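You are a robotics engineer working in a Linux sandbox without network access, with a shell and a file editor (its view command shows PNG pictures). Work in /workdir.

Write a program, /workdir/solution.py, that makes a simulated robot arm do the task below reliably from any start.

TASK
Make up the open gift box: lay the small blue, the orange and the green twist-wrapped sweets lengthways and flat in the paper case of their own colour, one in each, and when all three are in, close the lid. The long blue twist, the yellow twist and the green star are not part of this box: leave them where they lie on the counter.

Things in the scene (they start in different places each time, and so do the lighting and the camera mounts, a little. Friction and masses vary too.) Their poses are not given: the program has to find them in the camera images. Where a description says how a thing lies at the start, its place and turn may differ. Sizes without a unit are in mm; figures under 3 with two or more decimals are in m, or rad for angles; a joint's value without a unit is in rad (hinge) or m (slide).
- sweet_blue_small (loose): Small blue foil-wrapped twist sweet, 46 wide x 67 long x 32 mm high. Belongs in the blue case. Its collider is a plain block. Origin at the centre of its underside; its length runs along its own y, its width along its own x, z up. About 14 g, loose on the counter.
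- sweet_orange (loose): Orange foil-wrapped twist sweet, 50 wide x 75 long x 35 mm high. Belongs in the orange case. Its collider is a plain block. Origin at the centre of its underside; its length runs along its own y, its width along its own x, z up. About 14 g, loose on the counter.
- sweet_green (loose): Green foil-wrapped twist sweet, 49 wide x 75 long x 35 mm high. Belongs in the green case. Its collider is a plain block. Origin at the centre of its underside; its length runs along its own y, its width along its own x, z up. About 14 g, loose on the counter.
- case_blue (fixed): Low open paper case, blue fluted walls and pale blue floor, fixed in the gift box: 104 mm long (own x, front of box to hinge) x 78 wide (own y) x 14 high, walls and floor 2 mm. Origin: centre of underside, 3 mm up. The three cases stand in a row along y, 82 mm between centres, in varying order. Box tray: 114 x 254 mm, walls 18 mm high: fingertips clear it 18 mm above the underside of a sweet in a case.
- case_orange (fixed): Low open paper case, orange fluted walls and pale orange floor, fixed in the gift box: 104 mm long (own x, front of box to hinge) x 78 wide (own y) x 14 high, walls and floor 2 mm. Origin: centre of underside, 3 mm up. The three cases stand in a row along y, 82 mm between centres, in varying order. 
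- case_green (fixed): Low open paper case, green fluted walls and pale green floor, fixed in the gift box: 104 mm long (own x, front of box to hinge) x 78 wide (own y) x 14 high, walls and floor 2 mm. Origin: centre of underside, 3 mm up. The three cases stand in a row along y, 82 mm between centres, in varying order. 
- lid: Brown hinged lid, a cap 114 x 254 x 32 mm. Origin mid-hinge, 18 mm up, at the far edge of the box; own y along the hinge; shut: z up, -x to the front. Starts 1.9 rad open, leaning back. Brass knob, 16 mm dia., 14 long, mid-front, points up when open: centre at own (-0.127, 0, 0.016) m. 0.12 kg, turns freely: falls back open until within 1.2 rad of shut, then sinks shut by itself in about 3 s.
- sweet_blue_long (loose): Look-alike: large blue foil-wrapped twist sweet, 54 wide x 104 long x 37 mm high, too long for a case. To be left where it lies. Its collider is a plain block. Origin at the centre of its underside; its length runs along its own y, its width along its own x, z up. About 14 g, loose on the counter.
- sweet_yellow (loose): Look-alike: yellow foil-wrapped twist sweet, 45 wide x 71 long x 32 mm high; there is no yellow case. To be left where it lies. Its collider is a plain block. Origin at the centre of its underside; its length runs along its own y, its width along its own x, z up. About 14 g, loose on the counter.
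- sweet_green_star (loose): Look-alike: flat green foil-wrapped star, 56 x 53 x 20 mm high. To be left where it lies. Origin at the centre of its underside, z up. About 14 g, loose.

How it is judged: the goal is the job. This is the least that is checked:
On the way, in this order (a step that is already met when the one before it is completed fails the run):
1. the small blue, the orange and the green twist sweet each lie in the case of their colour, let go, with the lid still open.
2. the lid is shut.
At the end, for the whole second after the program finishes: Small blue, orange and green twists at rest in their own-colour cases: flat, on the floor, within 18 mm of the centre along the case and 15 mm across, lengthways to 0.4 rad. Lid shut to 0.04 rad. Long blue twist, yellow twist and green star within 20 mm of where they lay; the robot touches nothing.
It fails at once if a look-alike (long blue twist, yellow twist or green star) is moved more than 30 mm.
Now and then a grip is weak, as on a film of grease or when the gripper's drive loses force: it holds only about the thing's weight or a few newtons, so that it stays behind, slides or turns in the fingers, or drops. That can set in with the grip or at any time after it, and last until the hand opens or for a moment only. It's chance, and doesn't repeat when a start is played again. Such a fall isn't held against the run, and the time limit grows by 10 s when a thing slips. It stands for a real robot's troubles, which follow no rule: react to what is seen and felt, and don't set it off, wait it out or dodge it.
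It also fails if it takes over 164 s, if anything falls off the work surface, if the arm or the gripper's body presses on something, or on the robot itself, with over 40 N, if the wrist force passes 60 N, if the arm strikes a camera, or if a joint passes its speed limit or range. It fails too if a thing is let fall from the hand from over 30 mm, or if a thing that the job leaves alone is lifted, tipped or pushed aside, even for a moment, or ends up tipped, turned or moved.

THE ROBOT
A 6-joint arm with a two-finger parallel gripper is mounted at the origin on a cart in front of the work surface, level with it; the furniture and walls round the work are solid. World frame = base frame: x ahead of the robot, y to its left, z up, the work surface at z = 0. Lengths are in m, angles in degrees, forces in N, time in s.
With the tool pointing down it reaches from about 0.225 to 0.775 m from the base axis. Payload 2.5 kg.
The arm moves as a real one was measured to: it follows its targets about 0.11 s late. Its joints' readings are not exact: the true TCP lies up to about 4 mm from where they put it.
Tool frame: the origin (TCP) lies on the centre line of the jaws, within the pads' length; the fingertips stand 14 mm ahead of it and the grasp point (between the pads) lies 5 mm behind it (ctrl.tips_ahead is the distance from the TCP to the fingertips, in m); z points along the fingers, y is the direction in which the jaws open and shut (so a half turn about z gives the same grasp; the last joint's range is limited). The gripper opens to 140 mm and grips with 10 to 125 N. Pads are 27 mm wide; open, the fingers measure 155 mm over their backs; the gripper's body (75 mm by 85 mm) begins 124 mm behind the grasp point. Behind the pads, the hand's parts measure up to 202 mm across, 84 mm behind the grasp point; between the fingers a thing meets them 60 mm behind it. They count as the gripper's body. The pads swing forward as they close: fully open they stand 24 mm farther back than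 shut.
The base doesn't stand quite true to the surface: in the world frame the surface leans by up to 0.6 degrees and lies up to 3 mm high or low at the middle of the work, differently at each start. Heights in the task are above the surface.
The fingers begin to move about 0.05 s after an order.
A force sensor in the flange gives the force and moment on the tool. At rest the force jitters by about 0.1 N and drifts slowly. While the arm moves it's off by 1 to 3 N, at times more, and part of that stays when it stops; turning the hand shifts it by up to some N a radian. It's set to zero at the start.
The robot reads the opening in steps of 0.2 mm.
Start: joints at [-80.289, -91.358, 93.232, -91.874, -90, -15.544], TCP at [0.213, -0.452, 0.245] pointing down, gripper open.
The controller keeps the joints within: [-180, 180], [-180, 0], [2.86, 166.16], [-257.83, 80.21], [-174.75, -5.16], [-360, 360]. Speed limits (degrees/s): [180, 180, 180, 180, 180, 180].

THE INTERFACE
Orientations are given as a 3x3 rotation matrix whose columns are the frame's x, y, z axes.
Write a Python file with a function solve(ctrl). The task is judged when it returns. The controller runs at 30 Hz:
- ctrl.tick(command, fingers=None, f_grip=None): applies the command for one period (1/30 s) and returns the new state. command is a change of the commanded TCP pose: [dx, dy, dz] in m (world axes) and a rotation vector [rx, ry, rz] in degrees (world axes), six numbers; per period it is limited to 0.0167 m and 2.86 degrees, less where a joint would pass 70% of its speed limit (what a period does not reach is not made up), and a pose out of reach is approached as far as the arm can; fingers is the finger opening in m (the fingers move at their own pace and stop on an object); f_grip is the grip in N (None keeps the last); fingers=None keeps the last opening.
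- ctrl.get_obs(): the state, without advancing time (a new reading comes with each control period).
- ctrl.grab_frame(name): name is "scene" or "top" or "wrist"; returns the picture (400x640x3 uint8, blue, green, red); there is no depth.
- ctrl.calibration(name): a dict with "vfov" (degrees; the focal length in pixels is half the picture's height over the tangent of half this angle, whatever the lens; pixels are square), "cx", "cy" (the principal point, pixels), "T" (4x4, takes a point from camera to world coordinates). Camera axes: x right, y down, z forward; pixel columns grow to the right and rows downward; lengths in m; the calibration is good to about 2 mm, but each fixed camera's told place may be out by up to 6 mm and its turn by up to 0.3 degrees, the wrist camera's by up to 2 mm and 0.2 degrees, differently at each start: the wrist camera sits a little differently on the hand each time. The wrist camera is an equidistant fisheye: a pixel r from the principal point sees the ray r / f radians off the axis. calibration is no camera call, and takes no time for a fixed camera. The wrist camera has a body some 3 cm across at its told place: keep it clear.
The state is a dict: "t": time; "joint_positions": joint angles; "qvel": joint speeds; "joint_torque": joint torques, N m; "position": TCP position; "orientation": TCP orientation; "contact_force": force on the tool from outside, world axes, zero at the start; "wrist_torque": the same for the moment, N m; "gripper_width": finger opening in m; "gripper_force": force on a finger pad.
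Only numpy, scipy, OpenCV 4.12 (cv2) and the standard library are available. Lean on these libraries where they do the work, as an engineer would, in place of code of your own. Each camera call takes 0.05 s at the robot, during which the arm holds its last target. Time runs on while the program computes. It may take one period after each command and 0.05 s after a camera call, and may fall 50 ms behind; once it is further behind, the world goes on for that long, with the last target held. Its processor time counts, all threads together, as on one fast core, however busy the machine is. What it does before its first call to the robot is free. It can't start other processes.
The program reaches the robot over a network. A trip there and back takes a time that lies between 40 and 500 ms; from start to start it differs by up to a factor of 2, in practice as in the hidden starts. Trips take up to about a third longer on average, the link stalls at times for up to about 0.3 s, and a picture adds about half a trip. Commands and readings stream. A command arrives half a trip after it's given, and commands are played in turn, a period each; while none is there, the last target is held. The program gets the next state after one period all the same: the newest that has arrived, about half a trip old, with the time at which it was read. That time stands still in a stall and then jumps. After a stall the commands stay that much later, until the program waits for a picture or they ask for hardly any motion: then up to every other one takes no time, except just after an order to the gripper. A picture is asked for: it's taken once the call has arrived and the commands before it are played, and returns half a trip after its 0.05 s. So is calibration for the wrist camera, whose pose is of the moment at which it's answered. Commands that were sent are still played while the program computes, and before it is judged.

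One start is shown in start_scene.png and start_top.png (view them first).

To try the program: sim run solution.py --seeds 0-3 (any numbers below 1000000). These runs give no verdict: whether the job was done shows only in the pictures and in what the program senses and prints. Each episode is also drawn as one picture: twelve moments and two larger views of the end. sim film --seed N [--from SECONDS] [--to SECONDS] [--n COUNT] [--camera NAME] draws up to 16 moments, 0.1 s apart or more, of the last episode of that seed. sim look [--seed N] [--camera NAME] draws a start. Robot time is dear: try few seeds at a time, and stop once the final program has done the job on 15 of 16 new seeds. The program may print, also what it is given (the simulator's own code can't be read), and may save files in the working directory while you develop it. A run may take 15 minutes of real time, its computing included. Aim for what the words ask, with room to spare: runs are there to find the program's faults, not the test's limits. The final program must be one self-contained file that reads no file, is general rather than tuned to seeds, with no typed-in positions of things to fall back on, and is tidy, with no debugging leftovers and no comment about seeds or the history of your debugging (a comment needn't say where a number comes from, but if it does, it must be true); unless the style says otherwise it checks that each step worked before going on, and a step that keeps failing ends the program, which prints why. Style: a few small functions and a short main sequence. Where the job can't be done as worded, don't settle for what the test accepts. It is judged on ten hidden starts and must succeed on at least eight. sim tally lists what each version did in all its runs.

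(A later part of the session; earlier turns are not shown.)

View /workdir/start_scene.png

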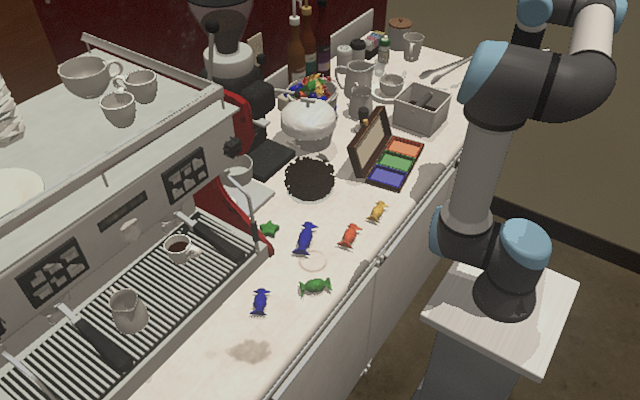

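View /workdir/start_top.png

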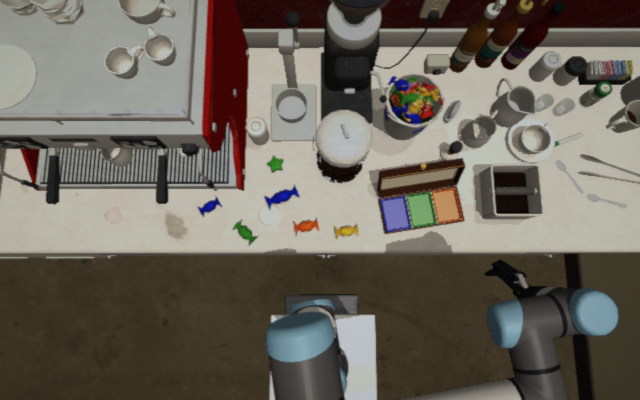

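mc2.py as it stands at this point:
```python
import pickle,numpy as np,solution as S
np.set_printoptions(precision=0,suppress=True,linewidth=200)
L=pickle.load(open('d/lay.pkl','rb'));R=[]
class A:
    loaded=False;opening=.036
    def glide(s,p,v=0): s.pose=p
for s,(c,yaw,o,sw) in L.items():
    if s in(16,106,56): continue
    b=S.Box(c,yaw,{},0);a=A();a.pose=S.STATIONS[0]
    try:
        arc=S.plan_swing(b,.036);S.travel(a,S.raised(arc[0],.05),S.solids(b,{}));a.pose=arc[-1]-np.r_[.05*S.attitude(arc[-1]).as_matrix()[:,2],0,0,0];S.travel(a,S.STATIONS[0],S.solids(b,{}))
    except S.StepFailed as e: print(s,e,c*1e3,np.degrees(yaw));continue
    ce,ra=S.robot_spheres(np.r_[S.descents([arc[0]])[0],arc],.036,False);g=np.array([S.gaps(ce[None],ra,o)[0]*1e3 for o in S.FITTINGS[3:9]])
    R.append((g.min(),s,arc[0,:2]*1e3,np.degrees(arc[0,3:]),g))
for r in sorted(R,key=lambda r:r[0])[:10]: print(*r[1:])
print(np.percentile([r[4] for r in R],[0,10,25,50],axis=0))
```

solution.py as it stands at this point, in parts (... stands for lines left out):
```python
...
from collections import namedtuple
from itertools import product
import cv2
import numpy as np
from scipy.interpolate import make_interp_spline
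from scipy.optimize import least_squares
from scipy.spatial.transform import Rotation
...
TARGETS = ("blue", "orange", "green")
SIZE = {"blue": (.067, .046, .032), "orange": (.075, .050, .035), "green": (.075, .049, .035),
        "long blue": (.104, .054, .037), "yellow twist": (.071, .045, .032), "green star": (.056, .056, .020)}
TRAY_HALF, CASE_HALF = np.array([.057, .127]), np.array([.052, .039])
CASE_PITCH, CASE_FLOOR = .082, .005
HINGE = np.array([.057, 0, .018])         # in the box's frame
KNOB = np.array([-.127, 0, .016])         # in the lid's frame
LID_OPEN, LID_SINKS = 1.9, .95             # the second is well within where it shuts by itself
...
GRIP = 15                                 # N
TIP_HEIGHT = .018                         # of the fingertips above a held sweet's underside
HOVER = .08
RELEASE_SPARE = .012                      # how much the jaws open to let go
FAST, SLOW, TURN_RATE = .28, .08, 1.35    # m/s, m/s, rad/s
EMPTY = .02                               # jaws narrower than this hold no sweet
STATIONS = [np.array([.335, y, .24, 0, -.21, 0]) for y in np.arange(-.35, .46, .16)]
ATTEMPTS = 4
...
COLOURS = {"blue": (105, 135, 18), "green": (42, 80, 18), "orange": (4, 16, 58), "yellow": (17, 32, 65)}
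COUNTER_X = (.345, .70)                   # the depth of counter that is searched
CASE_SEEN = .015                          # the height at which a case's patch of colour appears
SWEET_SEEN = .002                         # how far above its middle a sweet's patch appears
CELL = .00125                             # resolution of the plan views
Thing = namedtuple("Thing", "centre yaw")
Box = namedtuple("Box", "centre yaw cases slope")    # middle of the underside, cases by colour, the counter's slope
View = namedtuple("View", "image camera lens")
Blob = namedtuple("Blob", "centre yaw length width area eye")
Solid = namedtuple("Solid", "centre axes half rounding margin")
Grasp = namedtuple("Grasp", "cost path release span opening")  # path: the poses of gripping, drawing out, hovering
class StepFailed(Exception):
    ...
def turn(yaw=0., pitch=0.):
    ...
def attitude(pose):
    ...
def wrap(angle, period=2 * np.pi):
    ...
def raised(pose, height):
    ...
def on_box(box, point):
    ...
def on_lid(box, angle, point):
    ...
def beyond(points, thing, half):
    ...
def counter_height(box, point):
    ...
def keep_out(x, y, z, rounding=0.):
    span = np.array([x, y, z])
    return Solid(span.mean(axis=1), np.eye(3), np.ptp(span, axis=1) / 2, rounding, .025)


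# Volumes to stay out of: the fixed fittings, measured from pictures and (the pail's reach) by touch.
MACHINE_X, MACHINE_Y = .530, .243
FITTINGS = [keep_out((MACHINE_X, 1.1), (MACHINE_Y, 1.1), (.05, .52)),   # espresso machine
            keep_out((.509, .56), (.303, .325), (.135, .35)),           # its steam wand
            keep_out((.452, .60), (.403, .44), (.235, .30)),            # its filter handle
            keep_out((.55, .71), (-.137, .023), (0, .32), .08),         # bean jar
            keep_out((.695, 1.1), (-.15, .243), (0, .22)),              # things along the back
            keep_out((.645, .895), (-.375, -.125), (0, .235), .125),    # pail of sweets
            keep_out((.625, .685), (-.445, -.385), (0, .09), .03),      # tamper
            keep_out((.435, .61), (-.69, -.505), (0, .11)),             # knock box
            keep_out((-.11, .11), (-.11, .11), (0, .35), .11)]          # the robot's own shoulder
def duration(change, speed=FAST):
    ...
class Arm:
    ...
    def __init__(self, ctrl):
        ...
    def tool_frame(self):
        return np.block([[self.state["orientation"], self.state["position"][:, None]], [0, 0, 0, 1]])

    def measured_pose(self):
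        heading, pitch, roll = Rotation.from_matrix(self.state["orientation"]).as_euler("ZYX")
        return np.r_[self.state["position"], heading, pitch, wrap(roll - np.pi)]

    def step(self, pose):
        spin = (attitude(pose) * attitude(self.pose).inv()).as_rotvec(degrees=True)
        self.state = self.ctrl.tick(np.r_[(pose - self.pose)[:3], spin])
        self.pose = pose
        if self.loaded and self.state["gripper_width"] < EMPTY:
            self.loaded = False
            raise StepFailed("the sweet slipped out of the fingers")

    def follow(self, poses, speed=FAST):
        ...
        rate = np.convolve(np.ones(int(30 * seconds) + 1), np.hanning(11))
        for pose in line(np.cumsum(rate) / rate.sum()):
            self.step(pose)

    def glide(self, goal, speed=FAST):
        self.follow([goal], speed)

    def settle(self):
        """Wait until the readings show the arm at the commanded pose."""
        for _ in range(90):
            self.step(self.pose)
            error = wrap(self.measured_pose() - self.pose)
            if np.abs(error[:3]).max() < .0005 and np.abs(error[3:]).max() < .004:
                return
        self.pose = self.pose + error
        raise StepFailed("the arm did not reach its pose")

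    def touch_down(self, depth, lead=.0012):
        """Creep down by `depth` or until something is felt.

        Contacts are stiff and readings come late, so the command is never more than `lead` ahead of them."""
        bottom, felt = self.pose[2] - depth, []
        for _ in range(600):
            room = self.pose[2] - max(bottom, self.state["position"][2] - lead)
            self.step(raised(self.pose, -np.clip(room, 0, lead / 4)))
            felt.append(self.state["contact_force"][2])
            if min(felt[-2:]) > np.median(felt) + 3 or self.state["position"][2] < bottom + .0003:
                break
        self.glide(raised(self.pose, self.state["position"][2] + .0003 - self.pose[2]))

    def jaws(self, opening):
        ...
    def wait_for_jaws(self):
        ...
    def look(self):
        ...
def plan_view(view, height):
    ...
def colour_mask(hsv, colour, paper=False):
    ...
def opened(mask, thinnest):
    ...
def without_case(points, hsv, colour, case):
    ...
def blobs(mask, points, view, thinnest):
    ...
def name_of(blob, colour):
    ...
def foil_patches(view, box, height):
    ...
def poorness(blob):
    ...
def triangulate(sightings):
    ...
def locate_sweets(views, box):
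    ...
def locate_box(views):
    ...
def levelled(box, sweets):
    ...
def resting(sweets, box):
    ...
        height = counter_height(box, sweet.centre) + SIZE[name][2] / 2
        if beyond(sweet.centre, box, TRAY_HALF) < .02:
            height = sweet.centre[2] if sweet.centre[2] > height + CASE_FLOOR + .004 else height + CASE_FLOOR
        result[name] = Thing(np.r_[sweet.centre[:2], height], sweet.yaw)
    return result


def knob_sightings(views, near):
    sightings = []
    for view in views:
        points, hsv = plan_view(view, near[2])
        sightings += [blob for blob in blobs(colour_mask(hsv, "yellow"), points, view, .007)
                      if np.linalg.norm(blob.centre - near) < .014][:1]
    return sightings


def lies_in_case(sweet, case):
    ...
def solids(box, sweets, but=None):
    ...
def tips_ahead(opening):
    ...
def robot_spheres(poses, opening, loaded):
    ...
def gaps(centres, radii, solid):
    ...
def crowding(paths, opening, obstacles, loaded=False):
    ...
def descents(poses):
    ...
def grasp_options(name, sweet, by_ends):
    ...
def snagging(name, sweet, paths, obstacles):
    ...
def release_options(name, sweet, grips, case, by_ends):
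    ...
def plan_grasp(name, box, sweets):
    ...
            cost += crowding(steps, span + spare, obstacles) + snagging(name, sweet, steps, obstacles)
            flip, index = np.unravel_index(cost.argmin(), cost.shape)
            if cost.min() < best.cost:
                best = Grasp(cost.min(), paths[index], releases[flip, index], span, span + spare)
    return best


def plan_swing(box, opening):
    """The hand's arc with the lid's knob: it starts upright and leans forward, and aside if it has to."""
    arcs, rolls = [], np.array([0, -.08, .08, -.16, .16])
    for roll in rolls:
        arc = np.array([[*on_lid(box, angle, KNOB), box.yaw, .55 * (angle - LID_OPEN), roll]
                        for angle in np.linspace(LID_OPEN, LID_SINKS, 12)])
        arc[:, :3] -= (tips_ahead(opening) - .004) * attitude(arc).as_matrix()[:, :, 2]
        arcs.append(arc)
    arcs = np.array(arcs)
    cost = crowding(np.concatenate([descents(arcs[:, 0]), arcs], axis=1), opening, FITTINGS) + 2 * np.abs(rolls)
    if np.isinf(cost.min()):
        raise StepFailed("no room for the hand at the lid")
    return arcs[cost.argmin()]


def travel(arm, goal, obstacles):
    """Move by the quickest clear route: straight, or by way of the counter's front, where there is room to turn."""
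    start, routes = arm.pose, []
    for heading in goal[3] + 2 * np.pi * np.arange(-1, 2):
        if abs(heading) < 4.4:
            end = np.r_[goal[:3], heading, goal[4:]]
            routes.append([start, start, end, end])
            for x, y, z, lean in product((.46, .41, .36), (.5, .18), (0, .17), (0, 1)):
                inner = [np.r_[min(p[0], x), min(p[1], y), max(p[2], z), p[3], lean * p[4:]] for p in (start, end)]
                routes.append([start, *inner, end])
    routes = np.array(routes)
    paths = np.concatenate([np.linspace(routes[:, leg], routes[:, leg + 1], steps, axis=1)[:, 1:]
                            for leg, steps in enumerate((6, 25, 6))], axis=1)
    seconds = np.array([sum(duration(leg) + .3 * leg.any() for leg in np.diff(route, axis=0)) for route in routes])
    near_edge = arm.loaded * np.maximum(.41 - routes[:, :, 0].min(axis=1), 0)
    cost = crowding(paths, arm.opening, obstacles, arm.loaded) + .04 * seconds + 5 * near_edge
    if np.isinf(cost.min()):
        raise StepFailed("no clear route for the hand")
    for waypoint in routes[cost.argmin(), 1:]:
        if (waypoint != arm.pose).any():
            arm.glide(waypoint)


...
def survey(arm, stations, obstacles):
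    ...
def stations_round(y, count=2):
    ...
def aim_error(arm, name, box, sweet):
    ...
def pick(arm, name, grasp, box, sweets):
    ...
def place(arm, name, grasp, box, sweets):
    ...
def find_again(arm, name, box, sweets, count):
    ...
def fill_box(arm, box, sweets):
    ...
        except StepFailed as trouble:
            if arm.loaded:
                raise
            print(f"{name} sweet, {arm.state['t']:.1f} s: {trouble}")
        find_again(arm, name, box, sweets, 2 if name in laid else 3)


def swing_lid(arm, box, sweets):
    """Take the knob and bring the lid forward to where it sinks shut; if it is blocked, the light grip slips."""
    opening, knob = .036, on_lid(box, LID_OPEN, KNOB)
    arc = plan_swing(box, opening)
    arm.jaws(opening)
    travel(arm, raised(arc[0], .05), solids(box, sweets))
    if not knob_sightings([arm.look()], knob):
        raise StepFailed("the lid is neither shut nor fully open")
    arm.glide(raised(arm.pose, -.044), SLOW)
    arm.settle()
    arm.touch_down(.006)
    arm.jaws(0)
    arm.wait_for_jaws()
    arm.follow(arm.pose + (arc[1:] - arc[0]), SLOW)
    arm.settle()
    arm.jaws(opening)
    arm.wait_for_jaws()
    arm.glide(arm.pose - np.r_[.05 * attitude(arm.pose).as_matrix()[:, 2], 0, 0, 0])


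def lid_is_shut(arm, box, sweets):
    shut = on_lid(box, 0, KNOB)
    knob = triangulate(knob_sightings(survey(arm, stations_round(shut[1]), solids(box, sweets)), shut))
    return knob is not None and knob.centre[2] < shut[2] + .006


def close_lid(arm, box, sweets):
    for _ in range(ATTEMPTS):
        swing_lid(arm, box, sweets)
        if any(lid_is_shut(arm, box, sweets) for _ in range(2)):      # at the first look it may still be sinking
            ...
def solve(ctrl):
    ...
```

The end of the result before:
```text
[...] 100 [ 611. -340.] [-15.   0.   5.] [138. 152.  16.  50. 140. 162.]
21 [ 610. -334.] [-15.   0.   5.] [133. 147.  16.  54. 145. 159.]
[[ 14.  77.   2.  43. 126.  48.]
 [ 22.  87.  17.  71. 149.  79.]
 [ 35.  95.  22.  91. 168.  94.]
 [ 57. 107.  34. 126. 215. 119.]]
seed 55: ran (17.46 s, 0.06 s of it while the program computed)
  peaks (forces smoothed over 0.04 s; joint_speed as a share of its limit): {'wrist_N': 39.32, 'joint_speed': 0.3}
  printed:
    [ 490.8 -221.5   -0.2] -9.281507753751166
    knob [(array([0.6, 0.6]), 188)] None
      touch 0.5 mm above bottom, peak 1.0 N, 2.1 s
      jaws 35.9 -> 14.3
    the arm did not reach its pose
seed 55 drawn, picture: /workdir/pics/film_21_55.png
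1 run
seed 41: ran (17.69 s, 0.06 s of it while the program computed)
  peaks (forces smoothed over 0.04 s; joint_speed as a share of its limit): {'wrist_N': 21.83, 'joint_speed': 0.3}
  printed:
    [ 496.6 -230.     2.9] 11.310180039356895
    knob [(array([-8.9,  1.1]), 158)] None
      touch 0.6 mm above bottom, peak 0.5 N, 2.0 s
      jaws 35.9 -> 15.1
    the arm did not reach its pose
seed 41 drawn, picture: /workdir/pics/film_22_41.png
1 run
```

```bash
cd /workdir; cat dev.py > lidtest.py; cat >> lidtest.py <<'E'
def solve(ctrl):
    arm=Arm(ctrl);arm.jaws(.03);box=locate_box(survey(arm,STATIONS[:3],FITTINGS));print(box.centre*1e3,np.degrees(box.yaw))
    try: close_lid(arm,box,{});print('shut')
    except StepFailed as e: print(e)
    pickle.dump(REC,open('d/lid.pkl','wb'))
    L=np.array(REC['log']);i=np.where(L[:,4]<.02)[0]
    for r in L[i[0]-4:i[0]+75:4]: print('%.2f'%r[0],(r[1:4]-box.centre)@turn(box.yaw)*1e3,round(r[4]*1e3,1),round(r[5],1),(r[6:9]-L[i[0]-4,6:9])@turn(box.yaw))
E
sim run lidtest.py --seeds 41; python3 - <<'E'
import pickle,cv2,numpy as np,solution as S,off
V=[S.View(*v) for t,v in pickle.load(open('d/lid.pkl','rb'))['views']];b=S.locate_box(V[:3])
cv2.imwrite('m.png',np.vstack([np.hstack([off.draw(v,S.solids(b,{})[-2:],2)[:500,200:1100] for v in V[i:i+2]]) for i in(0,2)]))
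E
```

View /workdir/m.png

```text
seed 41: ran (17.69 s, 0.07 s of it while the program computed)
  peaks (forces smoothed over 0.04 s; joint_speed as a share of its limit): {'wrist_N': 21.8, 'joint_speed': 0.3}
  printed:
    [ 496.6 -230.     2.9] 11.310180039356895
    knob [(array([-8.9,  1. ]), 155)] None
      touch 0.6 mm above bottom, peak 0.5 N, 2.0 s
      jaws 35.9 -> 15.1
    the arm did not reach its pose
    10.91 [113.2  -0.7 142.4] 35.9 0.0 [0. 0. 0.]
    11.03 [113.6   1.6 142.5] 15.1 15.6 [-1.5 15.9  7.6]
    11.18 [113.6   1.6 142.5] 15.1 15.5 [-1.4 16.1  7.3]
    11.30 [113.6   1.6 142.5] 15.1 15.5 [-1.4 16.   7.2]
    11.41 [113.6   1.6 142.5] 15.1 15.5 [-1.4 16.2  7. ]
    11.57 [113.5   1.5 142.5] 15.1 15.5 [-1.4 16.1  7.2]
    11.70 [112.4   1.5 143. ] 15.1 15.2 [ 3.4 15.3  3.9]
    11.84 [105.5   1.5 145.9] 15.1 15.3 [ 2.8 15.6  3.5]
    11.97 [ 96.    1.5 149.1] 15.1 15.4 [ 2.3 15.8  3.6]
    12.10 [ 86.7   1.5 151.6] 15.1 15.5 [ 2.3 15.9  3.2]
    12.24 [ 75.9   1.5 153.6] 15.1 15.6 [ 1.1 15.7  2.8]
    12.33 [ 68.9   1.4 154.4] 15.1 15.6 [ 1.8 15.5  3.6]
    12.52 [ 54.8   1.4 154.9] 15.1 15.8 [ 1.1 16.2  4.2]
    12.62 [ 46.4   1.4 154.6] 15.1 15.9 [ 0.6 16.6  5.1]
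    12.78 [ 34.9   1.3 153.2] 15.1 16.0 [ 0.1 16.8  5.9]
    12.91 [ 24.8   1.3 151.2] 15.1 16.1 [-0.1 16.7  6.9]
    13.03 [ 15.5   1.2 148.6] 15.1 16.2 [-1.4 18.1  7.2]
    13.17 [  5.8   1.1 145.1] 15.1 16.4 [-2.4 18.4  8.7]
    13.30 [ -3.    1.1 141.1] 15.1 16.5 [-5.4 19.1 10.3]
    13.44 [ -7.4   1.1 138.9] 15.1 16.3 [-4.2 18.5  7.9]
seed 41 drawn, picture: /workdir/pics/film_23_41.png
1 run
```

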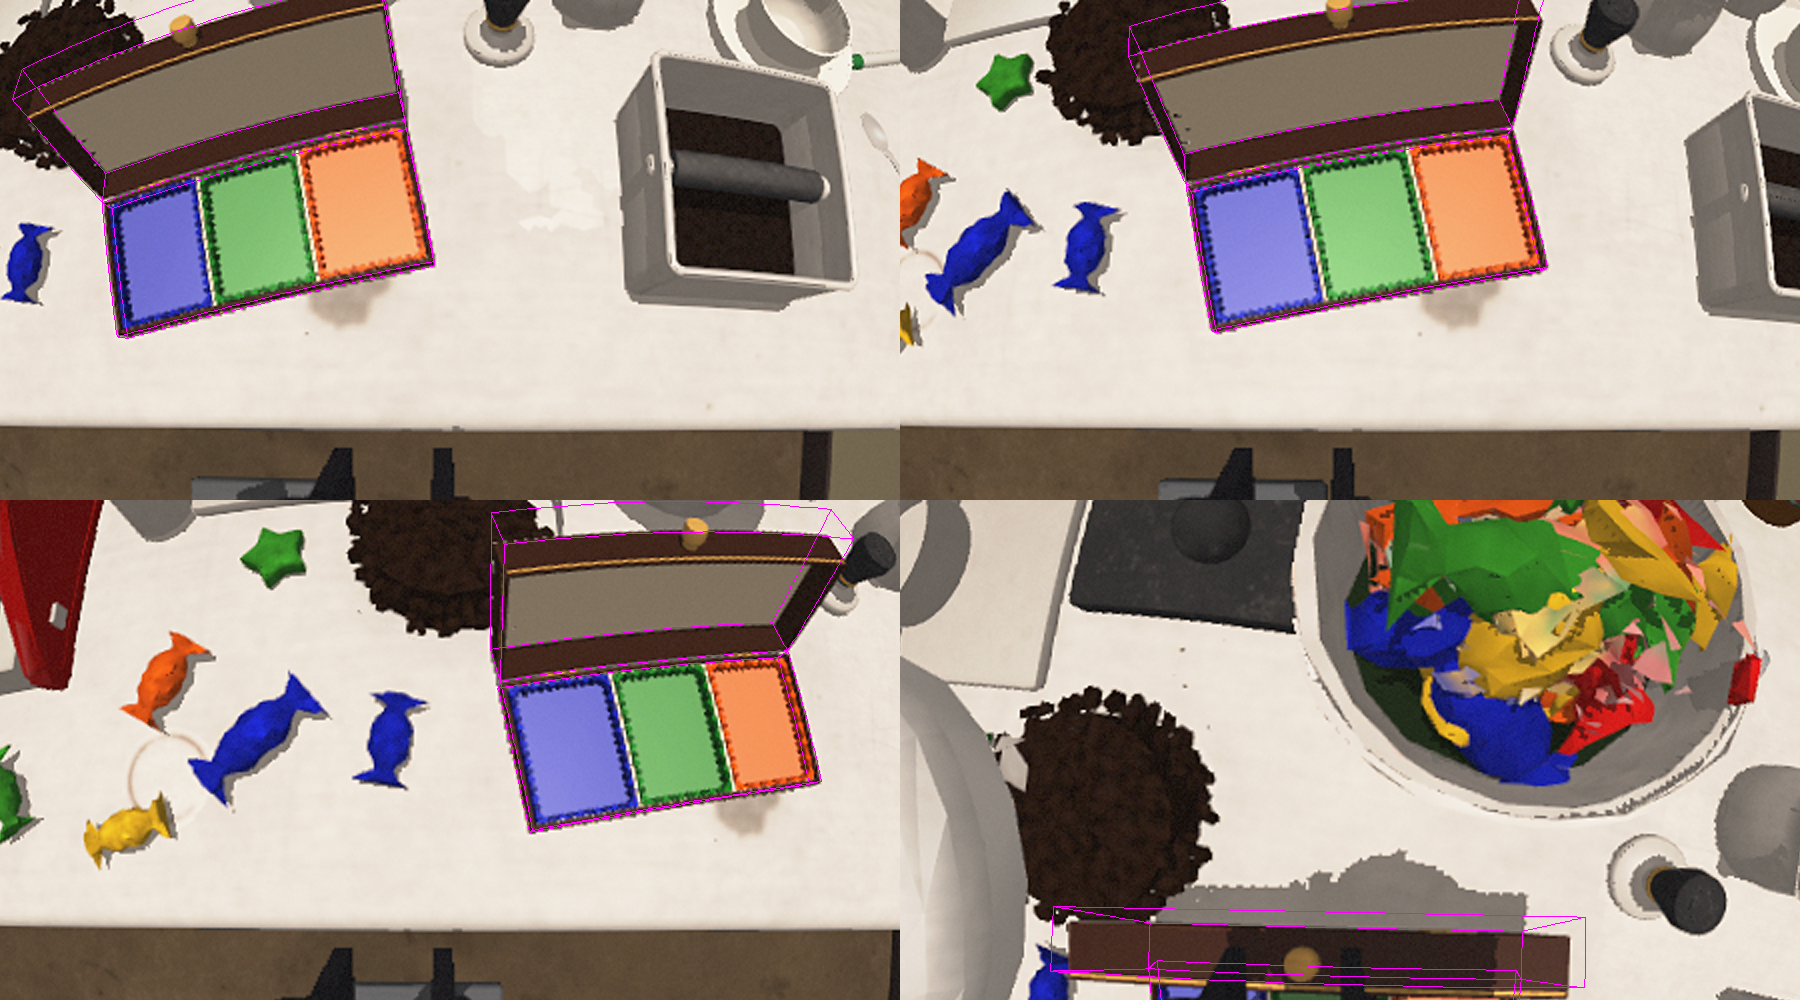

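```bash
cd /workdir; python3 - <<'E'
s=open('solution.py').read()
def rep(a,b):
    global s
    assert s.count(a)==1,(a,s.count(a)); s=s.replace(a,b)
def between(a,b,new):
    global s
    i=s.index(a);j=s.index(b,i);s=s[:i]+new+s[j:]
rep("keep_out((.645, .895), (-.375, -.125), (0, .235), .125),    #","keep_out((.647, .893), (-.363, -.117), (0, .235), .123),    #")
between("def plan_swing","def travel",'''def plan_swing(box, start, opening):
    """The hand's arc with the knob from the lid's angle `start`, leaning more and more to the front."""
    arcs, leans = [], np.array(list(product((0, -.15), (0, -.08, .08, -.16, .16))))
    for pitch, roll in leans:
        arc = np.array([[*on_lid(box, angle, KNOB), box.yaw, pitch + .55 * (angle - LID_OPEN), roll]
                        for angle in np.linspace(start, LID_SINKS, 12)])
        arc[:, :3] -= (tips_ahead(opening) - .004) * attitude(arc).as_matrix()[:, :, 2]
        arcs.append(arc)
    arcs = np.array(arcs)
    cost = crowding(np.concatenate([descents(arcs[:, 0]), arcs], axis=1), opening, FITTINGS) + np.abs(leans) @ [1, 2]
    if np.isinf(cost.min()):
        raise StepFailed("no room for the hand at the lid")
    return arcs[cost.argmin()]


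''')
rep("def knob_sightings(views, near):","def knob_sightings(views, near, within):")
rep("np.linalg.norm(blob.centre - near) < .014]","np.linalg.norm(blob.centre - near) < within]")
rep("solids(box, sweets)), shut))","solids(box, sweets)), shut, .014))")
between("def swing_lid","def lid_is_shut",'''def swing_lid(arm, box, sweets):
    """Take the knob and bring the lid forward to where it sinks shut; if it is blocked, the light grip slips."""
    opening = .036
    arm.jaws(opening)
    travel(arm, raised(plan_swing(box, LID_OPEN, opening)[0], .05), solids(box, sweets))
    seen = knob_sightings([arm.look()], on_lid(box, LID_OPEN, KNOB), .045)
    if not seen:
        raise StepFailed("the lid is neither shut nor open")
    behind, _, _ = (seen[0].centre - on_box(box, HINGE)) @ turn(box.yaw)
    angle = np.arccos(-behind / np.linalg.norm(KNOB)) - np.arctan2(KNOB[2], -KNOB[0])
    arc = plan_swing(box, min(angle, LID_OPEN), opening)
    arm.glide(raised(arc[0], .04), SLOW)
    arm.glide(raised(arc[0], .006), SLOW)
    arm.settle()
    arm.touch_down(.006)
    arm.jaws(0)
    arm.wait_for_jaws()
    arm.glide(arm.pose + arm.pose_error())        # give way to the knob, which cannot move sideways
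    arm.follow(arm.pose + (arc[1:] - arc[0]), SLOW)
    arm.jaws(opening)
    arm.wait_for_jaws()
    arm.glide(arm.pose - np.r_[.05 * attitude(arm.pose).as_matrix()[:, 2], 0, 0, 0])


''')
rep("    def step(self, pose):",'''    def pose_error(self):
        return wrap(self.measured_pose() - self.pose)

    def step(self, pose):''')
rep('''            error = wrap(self.measured_pose() - self.pose)
            if np.abs(error[:3]).max() < .0005 and np.abs(error[3:]).max() < .004:
                return
        self.pose = self.pose + error
''','''            if np.all(np.abs(self.pose_error()) < [.0005] * 3 + [.004] * 3):
                return
        self.pose = self.pose + self.pose_error()
''')
open('solution.py','w').write(s)
d=open('mkdev.sh').read()
d=d.replace("def knob_sightings(v,n):\n    r=_lk(v,n)","def knob_sightings(v,n,w):\n    r=_lk(v,n,w)")
open('mkdev.sh','w').write(d)
E
sed -i 's/plan_swing(b,.036)/plan_swing(b,1.9,.036)/;s/S.Box(c,yaw/S.Box(c+[.003,0,0],yaw/' mc2.py; python3 mc2.py; sh mkdev.sh; cat > lt.txt <<'E'
ATTEMPTS=1
def solve(ctrl):
    arm=Arm(ctrl);arm.jaws(.03);box=locate_box(survey(arm,STATIONS[:3],FITTINGS));print(box.centre*1e3,np.degrees(box.yaw))
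    try: close_lid(arm,box,{});print('shut')
    except StepFailed as e: print(e)
    L=np.array(REC['log']);i=np.where(L[:,4]<.02)[0]
    for r in L[i[0]-4:i[0]+85:7]: print('%.2f'%r[0],(r[1:4]-box.centre)@turn(box.yaw)*1e3,round(r[4]*1e3,1),round(r[5],1),(r[6:9]-L[i[0]-4,6:9])@turn(box.yaw))
E
cat dev.py lt.txt > lidtest.py;for s in 55 41 52; do sim run lidtest.py --seeds $s; done
```

```text
52 [ 635. -311.] [-17.  -9.   5.] [100. 118.   1.  63. 171. 121.]
51 [ 630. -306.] [-10.  -9.   0.] [ 96. 111.   4.  68. 175. 121.]
25 [ 619. -297.] [-5. -9.  0.] [ 91. 113.  15.  78. 184. 120.]
41 [ 603. -206.] [11. -9.  0.] [ 15.  87.  25. 165. 223. 105.]
17 [ 607. -297.] [-5.  0.  0.] [ 92. 112.  16.  81. 183. 145.]
76 [ 597. -198.] [ 7. -9.  5.] [ 17.  89.  33. 173. 232.  99.]
118 [ 604. -238.] [-10.   0.   0.] [ 34.  75.  17. 133. 240.  96.]
66 [ 605. -230.] [4. 0. 0.] [ 27.  80.  17. 141. 227. 128.]
70 [ 574. -200.] [16.  0.  0.] [ 17. 104.  39. 178. 223. 133.]
98 [ 605. -235.] [-8.  0.  0.] [ 31.  74.  17. 135. 242.  99.]
[[ 15.  74.   1.  45. 126.  50.]
 [ 22.  87.  18.  68. 149.  80.]
 [ 34.  94.  24.  86. 169.  93.]
 [ 57. 109.  34. 124. 214. 115.]]
seed 55: ran (18.62 s, 0.05 s of it while the program computed)
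  peaks (forces smoothed over 0.04 s; joint_speed as a share of its limit): {'wrist_N': 35.93, 'joint_speed': 0.39}
  printed:
    [ 490.8 -221.5   -0.2] -9.281507753751166
    knob [(array([0.6, 0.6]), 188)] None
      touch 0.5 mm above bottom, peak 1.0 N, 2.1 s
      jaws 35.9 -> 14.3
      jaws 14.3 -> 35.9
    knob [(array([ 2. , -0.2]), 244), (array([2.7, 0.9]), 250)] [ 2.  -0.2  2.7]
    shut
    11.01 [113.2  -0.  142.3] 35.9 0.0 [0. 0. 0.]
    11.25 [113.2   0.8 142.4] 14.3 18.1 [-1.3  5.1  2.4]
    11.48 [113.2   0.8 142.4] 14.3 18.1 [-1.6  4.8  2.2]
    11.72 [113.2   0.9 142.4] 14.3 18.0 [-1.   3.8  1.7]
    11.95 [113.2   1.  142.5] 14.3 18.0 [-1.   1.4  0.4]
    12.17 [110.2   1.  143.8] 14.3 18.0 [1.8 1.3 0.5]
    12.42 [ 93.8   0.9 150. ] 14.3 18.0 [1.2 0.4 1.3]
    12.66 [ 75.8   0.9 154.3] 14.3 18.1 [2.  1.9 4. ]
    12.89 [ 58.1   0.9 156. ] 14.3 18.4 [1.3 1.4 7.9]
    13.12 [ 40.4   0.8 155.4] 14.3 18.7 [-0.3  3.9 12.4]
    13.36 [ 23.6   0.7 152.7] 14.3 19.3 [-2.8  3.8 18.8]
    13.57 [  7.9   0.6 148. ] 14.3 20.0 [-7.3  6.9 25.7]
    13.86 [ -6.3   0.6 141.9] 14.3 20.8 [-15.1   7.9  32.4]
seed 55 drawn, picture: /workdir/pics/film_24_55.png
1 run
seed 41: ran (19.35 s, 0.05 s of it while the program computed)
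  peaks (forces smoothed over 0.04 s; joint_speed as a share of its limit): {'wrist_N': 42.36, 'joint_speed': 0.3}
  printed:
    [ 496.6 -230.     2.9] 11.310180039356895
    knob [(array([-7.6,  1.3]), 181)] None
      touch 0.5 mm above bottom, peak 0.3 N, 2.0 s
      jaws 35.9 -> 14.5
      jaws 14.5 -> 35.7
    knob [(array([2.3, 0.3]), 248), (array([2.9, 0.8]), 258)] [2.4 0.4 1.4]
    shut
    11.20 [104.4  -0.  145.4] 35.9 0.0 [0. 0. 0.]
    11.41 [104.7   2.  145.4] 14.5 17.6 [-2.6 15.3  6.6]
    11.68 [104.7   2.1 145.4] 14.5 17.6 [-2.8 14.8  6.6]
    11.90 [104.8   2.2 145.4] 14.5 17.6 [-2.8 13.6  6.1]
    12.14 [104.8   2.7 145.4] 14.5 17.3 [-3.   5.5  3.4]
    12.33 [103.9   2.7 145.7] 14.5 17.1 [1.4 3.7 0.2]
    12.59 [ 89.4   2.7 150.5] 14.5 17.2 [2.2 5.6 2.3]
    12.84 [ 71.8   2.6 154.1] 14.5 17.3 [3.2 6.2 4.1]
    13.07 [ 55.1   2.6 155.4] 14.5 17.6 [1.8 6.9 8.8]
    13.30 [ 37.5   2.5 154.4] 14.5 18.0 [-0.5  9.4 14.9]
    13.54 [ 19.5   2.3 151. ] 14.5 18.7 [-4.9 11.4 23.3]
    13.76 [  4.    2.2 145.8] 14.5 19.7 [-9.7 15.4 31. ]
    14.04 [ -8.1   2.  139.6] 20.4 0.0 [-0.7 -1.4 -1.5]
seed 41 drawn, picture: /workdir/pics/film_25_41.png
1 run
seed 52: ran (19.07 s)
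  peaks (forces smoothed over 0.04 s; joint_speed as a share of its limit): {'wrist_N': 21.98, 'joint_speed': 0.43}
  printed:
    [ 528.9 -279.7   -5.5] -17.160576789373042
    knob [(array([-0.5,  1. ]), 208)] None
      touch 0.5 mm above bottom, peak 0.6 N, 1.9 s
      jaws 35.9 -> 14.7
      jaws 14.7 -> 35.9
    knob [(array([ 3. , -0.3]), 272), (array([ 2.9, -0.8]), 280)] [ 2.7 -0.7  1.2]
    shut
    10.75 [111.1  -0.7 142.6] 35.9 0.0 [0. 0. 0.]
    10.97 [111.1   0.1 142.8] 14.7 18.2 [-2.2  5.   2.3]
    11.22 [111.1   0.1 142.8] 14.7 18.2 [-2.2  4.6  2.1]
    11.45 [111.1   0.2 142.8] 14.7 18.2 [-2.   4.2  2.3]
    11.68 [111.1   0.4 142.8] 14.7 18.0 [-1.5  1.6  0.7]
    11.91 [109.3   0.4 143.5] 14.7 18.0 [2.1 0.9 0. ]
    12.16 [ 95.1   0.3 149. ] 14.7 17.9 [ 2.4  0.8 -0.4]
    12.39 [ 78.3   0.3 153.3] 14.7 18.0 [2.7 0.7 1.3]
    12.62 [ 61.3   0.2 155.4] 14.7 18.1 [2.9 0.9 4. ]
    12.85 [ 43.7   0.1 155.2] 14.7 18.4 [2.7 0.8 6. ]
    13.09 [ 25.6   0.  152.6] 14.7 18.7 [ 0.7  2.1 10.2]
    13.31 [  9.9  -0.  148.2] 14.7 19.2 [-2.3  2.1 14.4]
    13.59 [ -6.7  -0.1 141.2] 14.7 20.0 [-8.5  2.6 19.7]
seed 52 drawn, picture: /workdir/pics/film_26_52.png
1 run
```

```bash
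cd /workdir; python3 - <<'E'
s=open('solution.py').read()
def rep(a,b):
    global s
    assert s.count(a)==1,(a,s.count(a)); s=s.replace(a,b)
def between(a,b,new):
    global s
    i=s.index(a);j=s.index(b,i);s=s[:i]+new+s[j:]
rep("GRIP = 15 ","GRIP = 11 ")
between("    def settle","    def touch_down",'''    def settle(self, within=.0005):
        """Wait until the readings show the arm at rest at the commanded pose."""
        for _ in range(90):
            self.step(self.pose)
            near = np.all(np.abs(self.pose_error()) < within * np.array([1, 1, 1, 8, 8, 8]))
            if near and np.abs(self.state["qvel"]).max() < 1:
                return
        self.pose = self.pose + self.pose_error()
        raise StepFailed("the arm did not reach its pose")

    def give_way(self):
        """Ease the load on a held fixture by going to where it has pulled the arm."""
        self.settle(within=.005)
        self.glide(self.pose + self.pose_error())

''')
rep('''    arm.glide(arm.pose + arm.pose_error())        # give way to the knob, which cannot move sideways
    arm.follow(arm.pose + (arc[1:] - arc[0]), SLOW)
''','''    for leg in np.array_split(np.diff(arc, axis=0), 4):
        arm.give_way()
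        arm.follow(arm.pose + np.cumsum(leg, axis=0), SLOW)
''')
rep("np.linspace(start, LID_SINKS, 12)","np.linspace(start, LID_SINKS, 13)")
open('solution.py','w').write(s)
E
sh mkdev.sh; sed -i 's/i\[0\]+85:7/i[0]+230:14/' lt.txt; cat dev.py lt.txt > lidtest.py;for s in 41 118; do sim run lidtest.py --seeds $s; done
```

```text
seed 41: ran (22.45 s, 0.06 s of it while the program computed)
  peaks (forces smoothed over 0.04 s; joint_speed as a share of its limit): {'wrist_N': 23.98, 'joint_speed': 0.3}
  printed:
    [ 496.6 -230.     3. ] 11.302165789888473
    knob [(array([-7.6,  1.4]), 180)] None
      touch 0.5 mm above bottom, peak 0.4 N, 2.0 s
      jaws 35.9 -> 14.9
      jaws 14.9 -> 35.7
    knob [(array([2.3, 0.2]), 245), (array([2.9, 0.8]), 258)] [2.4 0.3 1.6]
    shut
    11.23 [104.4   0.  145.3] 35.9 0.0 [0. 0. 0.]
    11.70 [104.7   2.1 145.3] 14.9 11.5 [-2.3 15.3  6.3]
    12.18 [104.8   2.6 145.3] 14.9 11.3 [-2.9  7.8  3.7]
    12.62 [ 94.7   2.7 148.9] 14.9 11.1 [1.6 4.9 2.1]
    13.11 [ 77.    2.6 153.4] 14.9 11.2 [1.9 5.4 3.2]
    13.57 [ 77.2   2.9 153.4] 14.9 11.0 [1.3 3.1 0.7]
    14.04 [ 65.8   2.8 154.8] 14.9 11.2 [1.6 2.3 2.9]
    14.50 [ 48.3   2.7 155.4] 14.9 11.4 [0.6 3.1 6.5]
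    14.97 [ 48.5   2.8 155.6] 14.9 11.1 [1.3 1.7 1.5]
    15.44 [ 35.3   2.8 154.4] 14.9 11.4 [1.2 2.8 6.3]
    15.91 [ 20.    2.6 151.5] 14.9 11.8 [-1.5  4.  11.5]
    16.37 [ 20.3   2.7 151.8] 14.9 11.2 [0.2 2.1 3.3]
    16.83 [  5.2   2.5 146.8] 14.9 12.0 [-4.2  5.7 14.7]
    17.34 [ -7.    2.6 140.2] 35.9 0.0 [ 0.8  0.  -0.4]
    17.79 [-24.    2.5 161.1] 35.9 0.0 [0.4 0.3 0.4]
    18.26 [-43.4   5.5 181.3] 35.9 0.0 [ 1.2 -1.9 -1.4]
    18.73 [-115.1   49.3  218.7] 35.9 0.0 [ 1.3 -0.3  0. ]
seed 41 drawn, picture: /workdir/pics/film_27_41.png
1 run
seed 118: ran (23.55 s, 0.06 s of it while the program computed)
  peaks (forces smoothed over 0.04 s; joint_speed as a share of its limit): {'wrist_N': 25.69, 'joint_speed': 0.39}
  printed:
    [ 495.3 -216.2   -5. ] -9.881990720057024
    knob [(array([-1.3,  0.5]), 123)] None
      touch 0.5 mm above bottom, peak 0.2 N, 2.0 s
      jaws 35.9 -> 14.7
      jaws 0.0 -> 35.5
    knob [] None
    knob [] None
    lid, 22.2 s: not shut
    the lid is not shut after 1 tries
    10.76 [111.8  -0.  143. ] 35.9 0.0 [0. 0. 0.]
    11.24 [111.8   0.2 143.1] 14.7 15.1 [-0.7  1.3  1.5]
    11.70 [111.8   0.3 143.1] 14.7 15.1 [-0.1  0.8  0.6]
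    12.18 [ 98.8   0.2 148.4] 14.7 15.1 [2.2 0.8 1.1]
    12.63 [ 82.7   0.1 153.1] 14.7 15.2 [ 1.9 -0.3  2.4]
    13.11 [ 82.8   0.1 153.2] 14.7 15.0 [ 1.1  0.4 -0.1]
    13.57 [ 69.5   0.  155.4] 14.7 15.2 [1.2 0.2 2.7]
    14.04 [ 54.   -0.2 157.2] 14.7 12.7 [25.3 -3.3 -4.1]
    14.51 [ 54.7  -0.2 157.4] 14.7 12.8 [12.8 -1.8 -5.9]
    14.97 [ 43.9  -0.3 157.6] 13.8 10.7 [15.5 -1.   0.9]
    15.43 [ 23.3  -0.2 152.6] 0.0 0.0 [-0.4  0.1 -0.1]
    15.91 [ 23.3  -0.2 152.6] 0.0 0.0 [-0.3  0.1 -0.2]
    16.38 [ 11.4  -0.3 148.6] 0.0 0.0 [-0.8  0.4 -0.8]
    16.88 [ -5.5  -0.3 141. ] 35.5 0.0 [-0.7  0.4 -0.3]
    17.34 [-15.3  -0.1 156.9] 35.9 0.0 [-1.8  0.4 -0.5]
    17.79 [-35.6  -0.1 185.9] 35.9 0.0 [ 0.4  0.4 -2.1]
    18.27 [-130.7   -1.8  230.4] 35.9 0.0 [-1.1 -0.3 -0.3]
seed 118 drawn, picture: /workdir/pics/film_28_118.png
1 run
```

```bash
cd /workdir; for s in 102 49 43 20 25; do sim run dev.py --seeds $s; done
```

```text
seed 102: ran (102.57 s, 3.54 s of it while the program computed)
  peaks (forces smoothed over 0.04 s; joint_speed as a share of its limit): {'wrist_N': 25.44, 'joint_speed': 0.52}
  printed:
    seen {'blue': [393, 426, -2, 37], 'orange': [620, 213, -6, -17], 'green': [458, 308, -3, -75], 'long blue': [466, 104, -4, 66], 'yellow twist': [473, -1, -3, 64], 'green star': [621, 113, -7, 8]}
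    box [ 457.9 -244.8   -7.2] -> -5.9 slope [-5.8  4.2] yaw -7
    9.4 pick blue 0.11 [-143.1   11.5    0. ] 0.068
      aim [-4.4  1.4]
      width 45.6 force 11.0
      touch 5.2 mm above bottom, peak 13.4 N, 5.4 s
    seen {'blue': [464, -246, -4, -7, 'case', 6, -1]}
    34.3 pick green 0.5 [-164.5   11.5    0. ] 0.097
      aim [-4.1  0.9]
      width 74.7 force 11.8
      touch 4.3 mm above bottom, peak 11.7 N, 6.6 s
    seen {'blue': [464, -247, -4, -7, 'case', 6, -1], 'green': [450, -325, -4, -5, 'case', 2, 2]}
    61.1 pick orange 2.25 [ 73.  -34.4  -8.6] 0.097
      aim [-1.9  3.3]
      width 76.0 force 11.6
      touch 8.7 mm above bottom, peak 10.2 N, 5.5 s
    seen {'blue': [464, -247, -6, -7, 'case', 6, -2], 'orange': [467, -167, -5, -2, 'case', 0, -4], 'green': [449, -326, -7, -6, 'case', 1, 1]}
    knob [(array([-0.6, -0.7]), 188)] None
      touch 0.5 mm above bottom, peak 1.0 N, 2.1 s
      jaws 35.9 -> 14.7
      jaws 14.7 -> 35.5
    knob [(array([ 1.7, -0.3]), 245), (array([ 1.8, -0.3]), 234)] [ 1.7 -0.3  0.1]
    Done: the three sweets are in their cases and the lid is shut.
    d/r4.pkl
seed 102 drawn, picture: /workdir/pics/film_29_102.png
1 run
seed 49: ran (64.88 s, 5.18 s of it while the program computed)
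  peaks (forces smoothed over 0.04 s; joint_speed as a share of its limit): {'wrist_N': 13.39, 'joint_speed': 0.45}
  printed:
    seen {'blue': [442, 116, -1, -6], 'orange': [412, 259, 11, 77], 'green': [482, 440, 10, 88], 'long blue': [546, 121, 4, 75], 'yellow twist': [498, 5, 4, -82], 'green star': [641, 129, 0, -49]}
    box [ 468.7 -244.6  -13.3] -> -3.5 slope [-4.  19.9] yaw 4
    9.2 pick blue 0.0 [-5.8  0.   0. ] 0.068
      aim [-0.1 -0.9]
      width 45.8 force 11.2
      touch 9.5 mm above bottom, peak 14.0 N, 3.9 s
    seen {'blue': [471, -247, 5, 5, 'case', 2, -3]}
    29.2 pick orange 0.03 [76.5  0.   0. ] 0.07200000000000001
    orange sweet, 33.5 s: the sweet is not where it was seen
    seen {'orange': [412, 259, 11, 76], 'green': [482, 440, 9, 88], 'long blue': [548, 121, -4, 75], 'yellow twist': [499, 4, -2, -81], 'green star': [638, 129, 4, -35]}
    38.6 pick orange 0.03 [76.1  0.   0. ] 0.07200000000000001
    orange sweet, 41.9 s: the sweet is not where it was seen
    seen {'orange': [412, 259, 11, 76], 'green': [482, 440, 10, 87], 'long blue': [548, 121, -4, 75], 'yellow twist': [499, 4, -2, -82], 'green star': [638, 128, 4, -33]}
    46.9 pick orange 0.03 [76.1  0.   0. ] 0.07200000000000001
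    orange sweet, 49.6 s: the sweet is not where it was seen
    seen {'orange': [412, 259, 11, 76], 'green': [482, 440, 10, 87], 'long blue': [548, 121, -4, 75], 'yellow twist': [499, 4, -2, -82], 'green star': [638, 129, 4, -28]}
    54.7 pick orange 0.03 [76.2  0.   0. ] 0.07200000000000001
    orange sweet, 57.8 s: the sweet is not where it was seen
    seen {'orange': [412, 259, 11, 76], 'green': [482, 440, 10, 87], 'long blue': [548, 121, -4, 75], 'yellow twist': [499, 4, -2, -81], 'green star': [638, 129, 4, -27]}
    Stopped: the orange sweet is not in its case after 4 tries.
    d/r5.pkl
seed 49 drawn, picture: /workdir/pics/film_30_49.png
1 run
seed 43: ran (118.15 s, 3.92 s of it while the program computed)
  peaks (forces smoothed over 0.04 s; joint_speed as a share of its limit): {'wrist_N': 23.66, 'joint_speed': 0.52}
  printed:
    seen {'blue': [455, 13, -2, 17], 'orange': [497, 230, 0, 64], 'green': [440, 390, -2, -35], 'long blue': [420, 145, 0, 27], 'yellow twist': [544, 121, 2, 83], 'green star': [638, 133, 0, 2]}
    box [ 458.7 -291.9    3.5] -> 2.5 slope [ 0.7 -5.8] yaw 11
    9.1 pick blue 0.03 [-162.9    0.     0. ] 0.068
      aim [-6.7  2.1]
      width 45.8 force 11.1
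      touch 4.4 mm above bottom, peak 12.6 N, 4.9 s
    seen {'blue': [482, -374, 6, 11, 'case', 7, -3]}
    33.3 pick green 0.23 [145.5  22.9   0. ] 0.07100000000000001
      aim [-5.2  4.6]
      width 48.3 force 11.9
      touch 5.2 mm above bottom, peak 14.0 N, 5.6 s
    seen {'blue': [482, -374, 7, 11, 'case', 6, -3], 'green': [454, -212, 6, 9, 'case', 12, -2]}
    59.6 pick green 0.07 [9.5 0.  0. ] 0.07100000000000001
      aim [-5.3  0.7]
      width 48.7 force 10.9
      touch 4.9 mm above bottom, peak 15.9 N, 5.6 s
    seen {'blue': [482, -374, 6, 11, 'case', 7, -3], 'green': [447, -213, 6, 12, 'case', 4, -2]}
    78.3 pick orange 2.0 [-26.  -34.4  -8.6] 0.089
      aim [-4.7 -2.4]
      width 77.5 force 11.1
      touch 8.7 mm above bottom, peak 7.4 N, 4.8 s
    seen {'blue': [482, -374, 7, 12, 'case', 7, -3], 'orange': [466, -290, 7, 15, 'case', 7, 1], 'green': [447, -213, 6, 12, 'case', 4, -2]}
    knob [(array([-1. ,  2.4]), 197)] None
      touch 0.5 mm above bottom, peak 0.5 N, 1.9 s
      jaws 35.9 -> 15.1
      jaws 14.9 -> 35.7
    knob [(array([2.7, 0.4]), 202), (array([1.4, 0.1]), 231)] [2.1 0.3 0.9]
    Done: the three sweets are in their cases and the lid is shut.
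    d/r6.pkl
seed 43 drawn, picture: /workdir/pics/film_31_43.png
1 run
seed 20: ran (87.15 s, 1.38 s of it while the program computed)
  peaks (forces smoothed over 0.04 s; joint_speed as a share of its limit): {'wrist_N': 17.94, 'joint_speed': 0.41}
  printed:
    seen {'blue': [433, 318, 1, -80], 'orange': [436, 52, 1, -63], 'green': [545, 198, -2, 27], 'long blue': [398, 201, 2, 76], 'yellow twist': [548, 96, 2, -64], 'green star': [643, 152, -3, 2]}
    box [ 474.7 -304.1    1.1] -> 1.0 slope [-7. -1.] yaw 1
    9.2 pick orange 0.02 [-62.9   0.    0. ] 0.07200000000000001
      aim [-1.9 -0.2]
      width 48.7 force 18.0
      touch 9.7 mm above bottom, peak 15.4 N, 4.6 s
    seen {'orange': [479, -226, 7, 0, 'case', 5, -4]}
    28.2 pick blue 0.34 [-80.    0.    8.6] 0.068
      aim [-1.3 -1.5]
      width 46.4 force 11.9
      touch 12.1 mm above bottom, peak 12.2 N, 3.2 s
    seen {'blue': [479, -309, 6, 3, 'case', 4, -5], 'orange': [479, -226, 6, 0, 'case', 5, -4]}
    49.1 pick green 0.53 [ 26.7 -34.4   0. ] 0.07100000000000001
      aim [-0.9 -0.1]
      width 48.5 force 12.4
      touch 7.8 mm above bottom, peak 9.5 N, 5.1 s
    seen {'blue': [478, -309, 6, 3, 'case', 3, -5], 'orange': [478, -226, 6, 0, 'case', 4, -3], 'green': [480, -388, 7, 3, 'case', 5, -2]}
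    knob [(array([-1.5,  1.3]), 198)] None
      touch 0.6 mm above bottom, peak 0.1 N, 2.0 s
      jaws 35.9 -> 14.9
      jaws 14.9 -> 35.9
    knob [(array([ 2.4, -0.9]), 225), (array([ 1.5, -1. ]), 227)] [ 1.9 -0.9  0.4]
    Done: the three sweets are in their cases and the lid is shut.
    d/r7.pkl
seed 20 drawn, picture: /workdir/pics/film_32_20.png
1 run
seed 25: ran (94.53 s, 1.21 s of it while the program computed)
  peaks (forces smoothed over 0.04 s; joint_speed as a share of its limit): {'wrist_N': 16.75, 'joint_speed': 0.53}
  printed:
    seen {'blue': [455, -79, -2, -34], 'orange': [413, 261, 2, 62], 'green': [581, 213, -2, 87], 'long blue': [430, 102, 1, 87], 'yellow twist': [550, 91, -2, 68], 'green star': [642, 99, -4, -3]}
    box [ 509.3 -290.5   -1.5] -> -1.9 slope [-10.8   1.9] yaw -5
    9.3 pick blue 0.01 [-33.8   0.    0. ] 0.068
      aim [-1.9 -0.1]
      width 46.2 force 11.7
      touch 6.1 mm above bottom, peak 12.2 N, 4.8 s
    seen {'blue': [513, -291, 4, -2, 'case', 4, 0]}
    29.0 pick orange 0.03 [-118.5    0.     0. ] 0.07200000000000001
      aim [-0.8 -1. ]
      width 49.7 force 10.8
      touch 7.9 mm above bottom, peak 12.0 N, 5.1 s
    seen {'blue': [514, -291, 3, -2, 'case', 5, 0], 'orange': [522, -208, 4, -4, 'case', 6, 1]}
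    52.5 pick green 0.43 [-92.9  11.5   0. ] 0.07100000000000001
      aim [-1.  -2.2]
      width 48.5 force 11.0
      touch 7.3 mm above bottom, peak 11.6 N, 5.4 s
    seen {'blue': [513, -291, 5, -2, 'case', 4, 0], 'orange': [522, -208, 6, -4, 'case', 6, 1], 'green': [508, -372, 5, -4, 'case', 5, 1]}
    knob [(array([-0.4,  0.9]), 178)] None
      touch 0.5 mm above bottom, peak 0.7 N, 2.0 s
      jaws 35.9 -> 14.7
      jaws 14.7 -> 35.7
    knob [(array([1.9, 0.4]), 239), (array([ 1.5, -1.1]), 203)] [ 1.1 -0.4  3.9]
    Done: the three sweets are in their cases and the lid is shut.
    d/r8.pkl
seed 25 drawn, picture: /workdir/pics/film_33_25.png
1 run
```

```bash
cd /workdir; python3 - <<'E'
import pickle,cv2,numpy as np,solution as S,vr
np.set_printoptions(precision=1,suppress=True,linewidth=200)
R,box=vr.load(5);V=[S.View(*v) for t,v in R['views']]
for i in range(3):
    P,h=S.plan_view(V[i],.015)
    print(i,[(c,b.centre[:2]*1e3,round(b.length*1e3),round(b.width*1e3)) for c in S.TARGETS for b in S.blobs(S.colour_mask(h,c,True),P,V[i],.008) if b.area>.004])
print([(c,b.centre*1e3,round(b.area*1e6)) for b,c in S.foil_patches(V[8],box,.02)])
cv2.imwrite('m.png',np.vstack([np.hstack([V[i].image for i in r]) for r in((0,1,2),(3,4,8))]))
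E
```

View /workdir/m.png

```text
0 [('blue', array([ 467.2, -245.2]), 105, 78), ('orange', array([ 471.7, -328.4]), 102, 77), ('green', array([ 461.3, -166.1]), 105, 71)]
1 [('blue', array([ 466.8, -244.2]), 106, 78), ('orange', array([ 471.2, -322.4]), 103, 71), ('green', array([ 460.2, -164.5]), 100, 76)]
2 [('blue', array([ 465.6, -242. ]), 105, 76), ('orange', array([ 470.2, -319.1]), 102, 68), ('green', array([ 458.9, -157.8]), 99, 71)]
[('blue', array([ 472.4, -245.9,   20. ]), 1394), ('blue', array([ 472.4, -245.9,   20. ]), 1384), ('yellow', array([503.9, -22.6,  20. ]), 122), ('yellow', array([ 651.5, -192.7,   20. ]), 367), ('yellow', array([501., -26.,  20.]), 248), ('yellow', array([ 650.9, -192.9,   20. ]), 394)]
```

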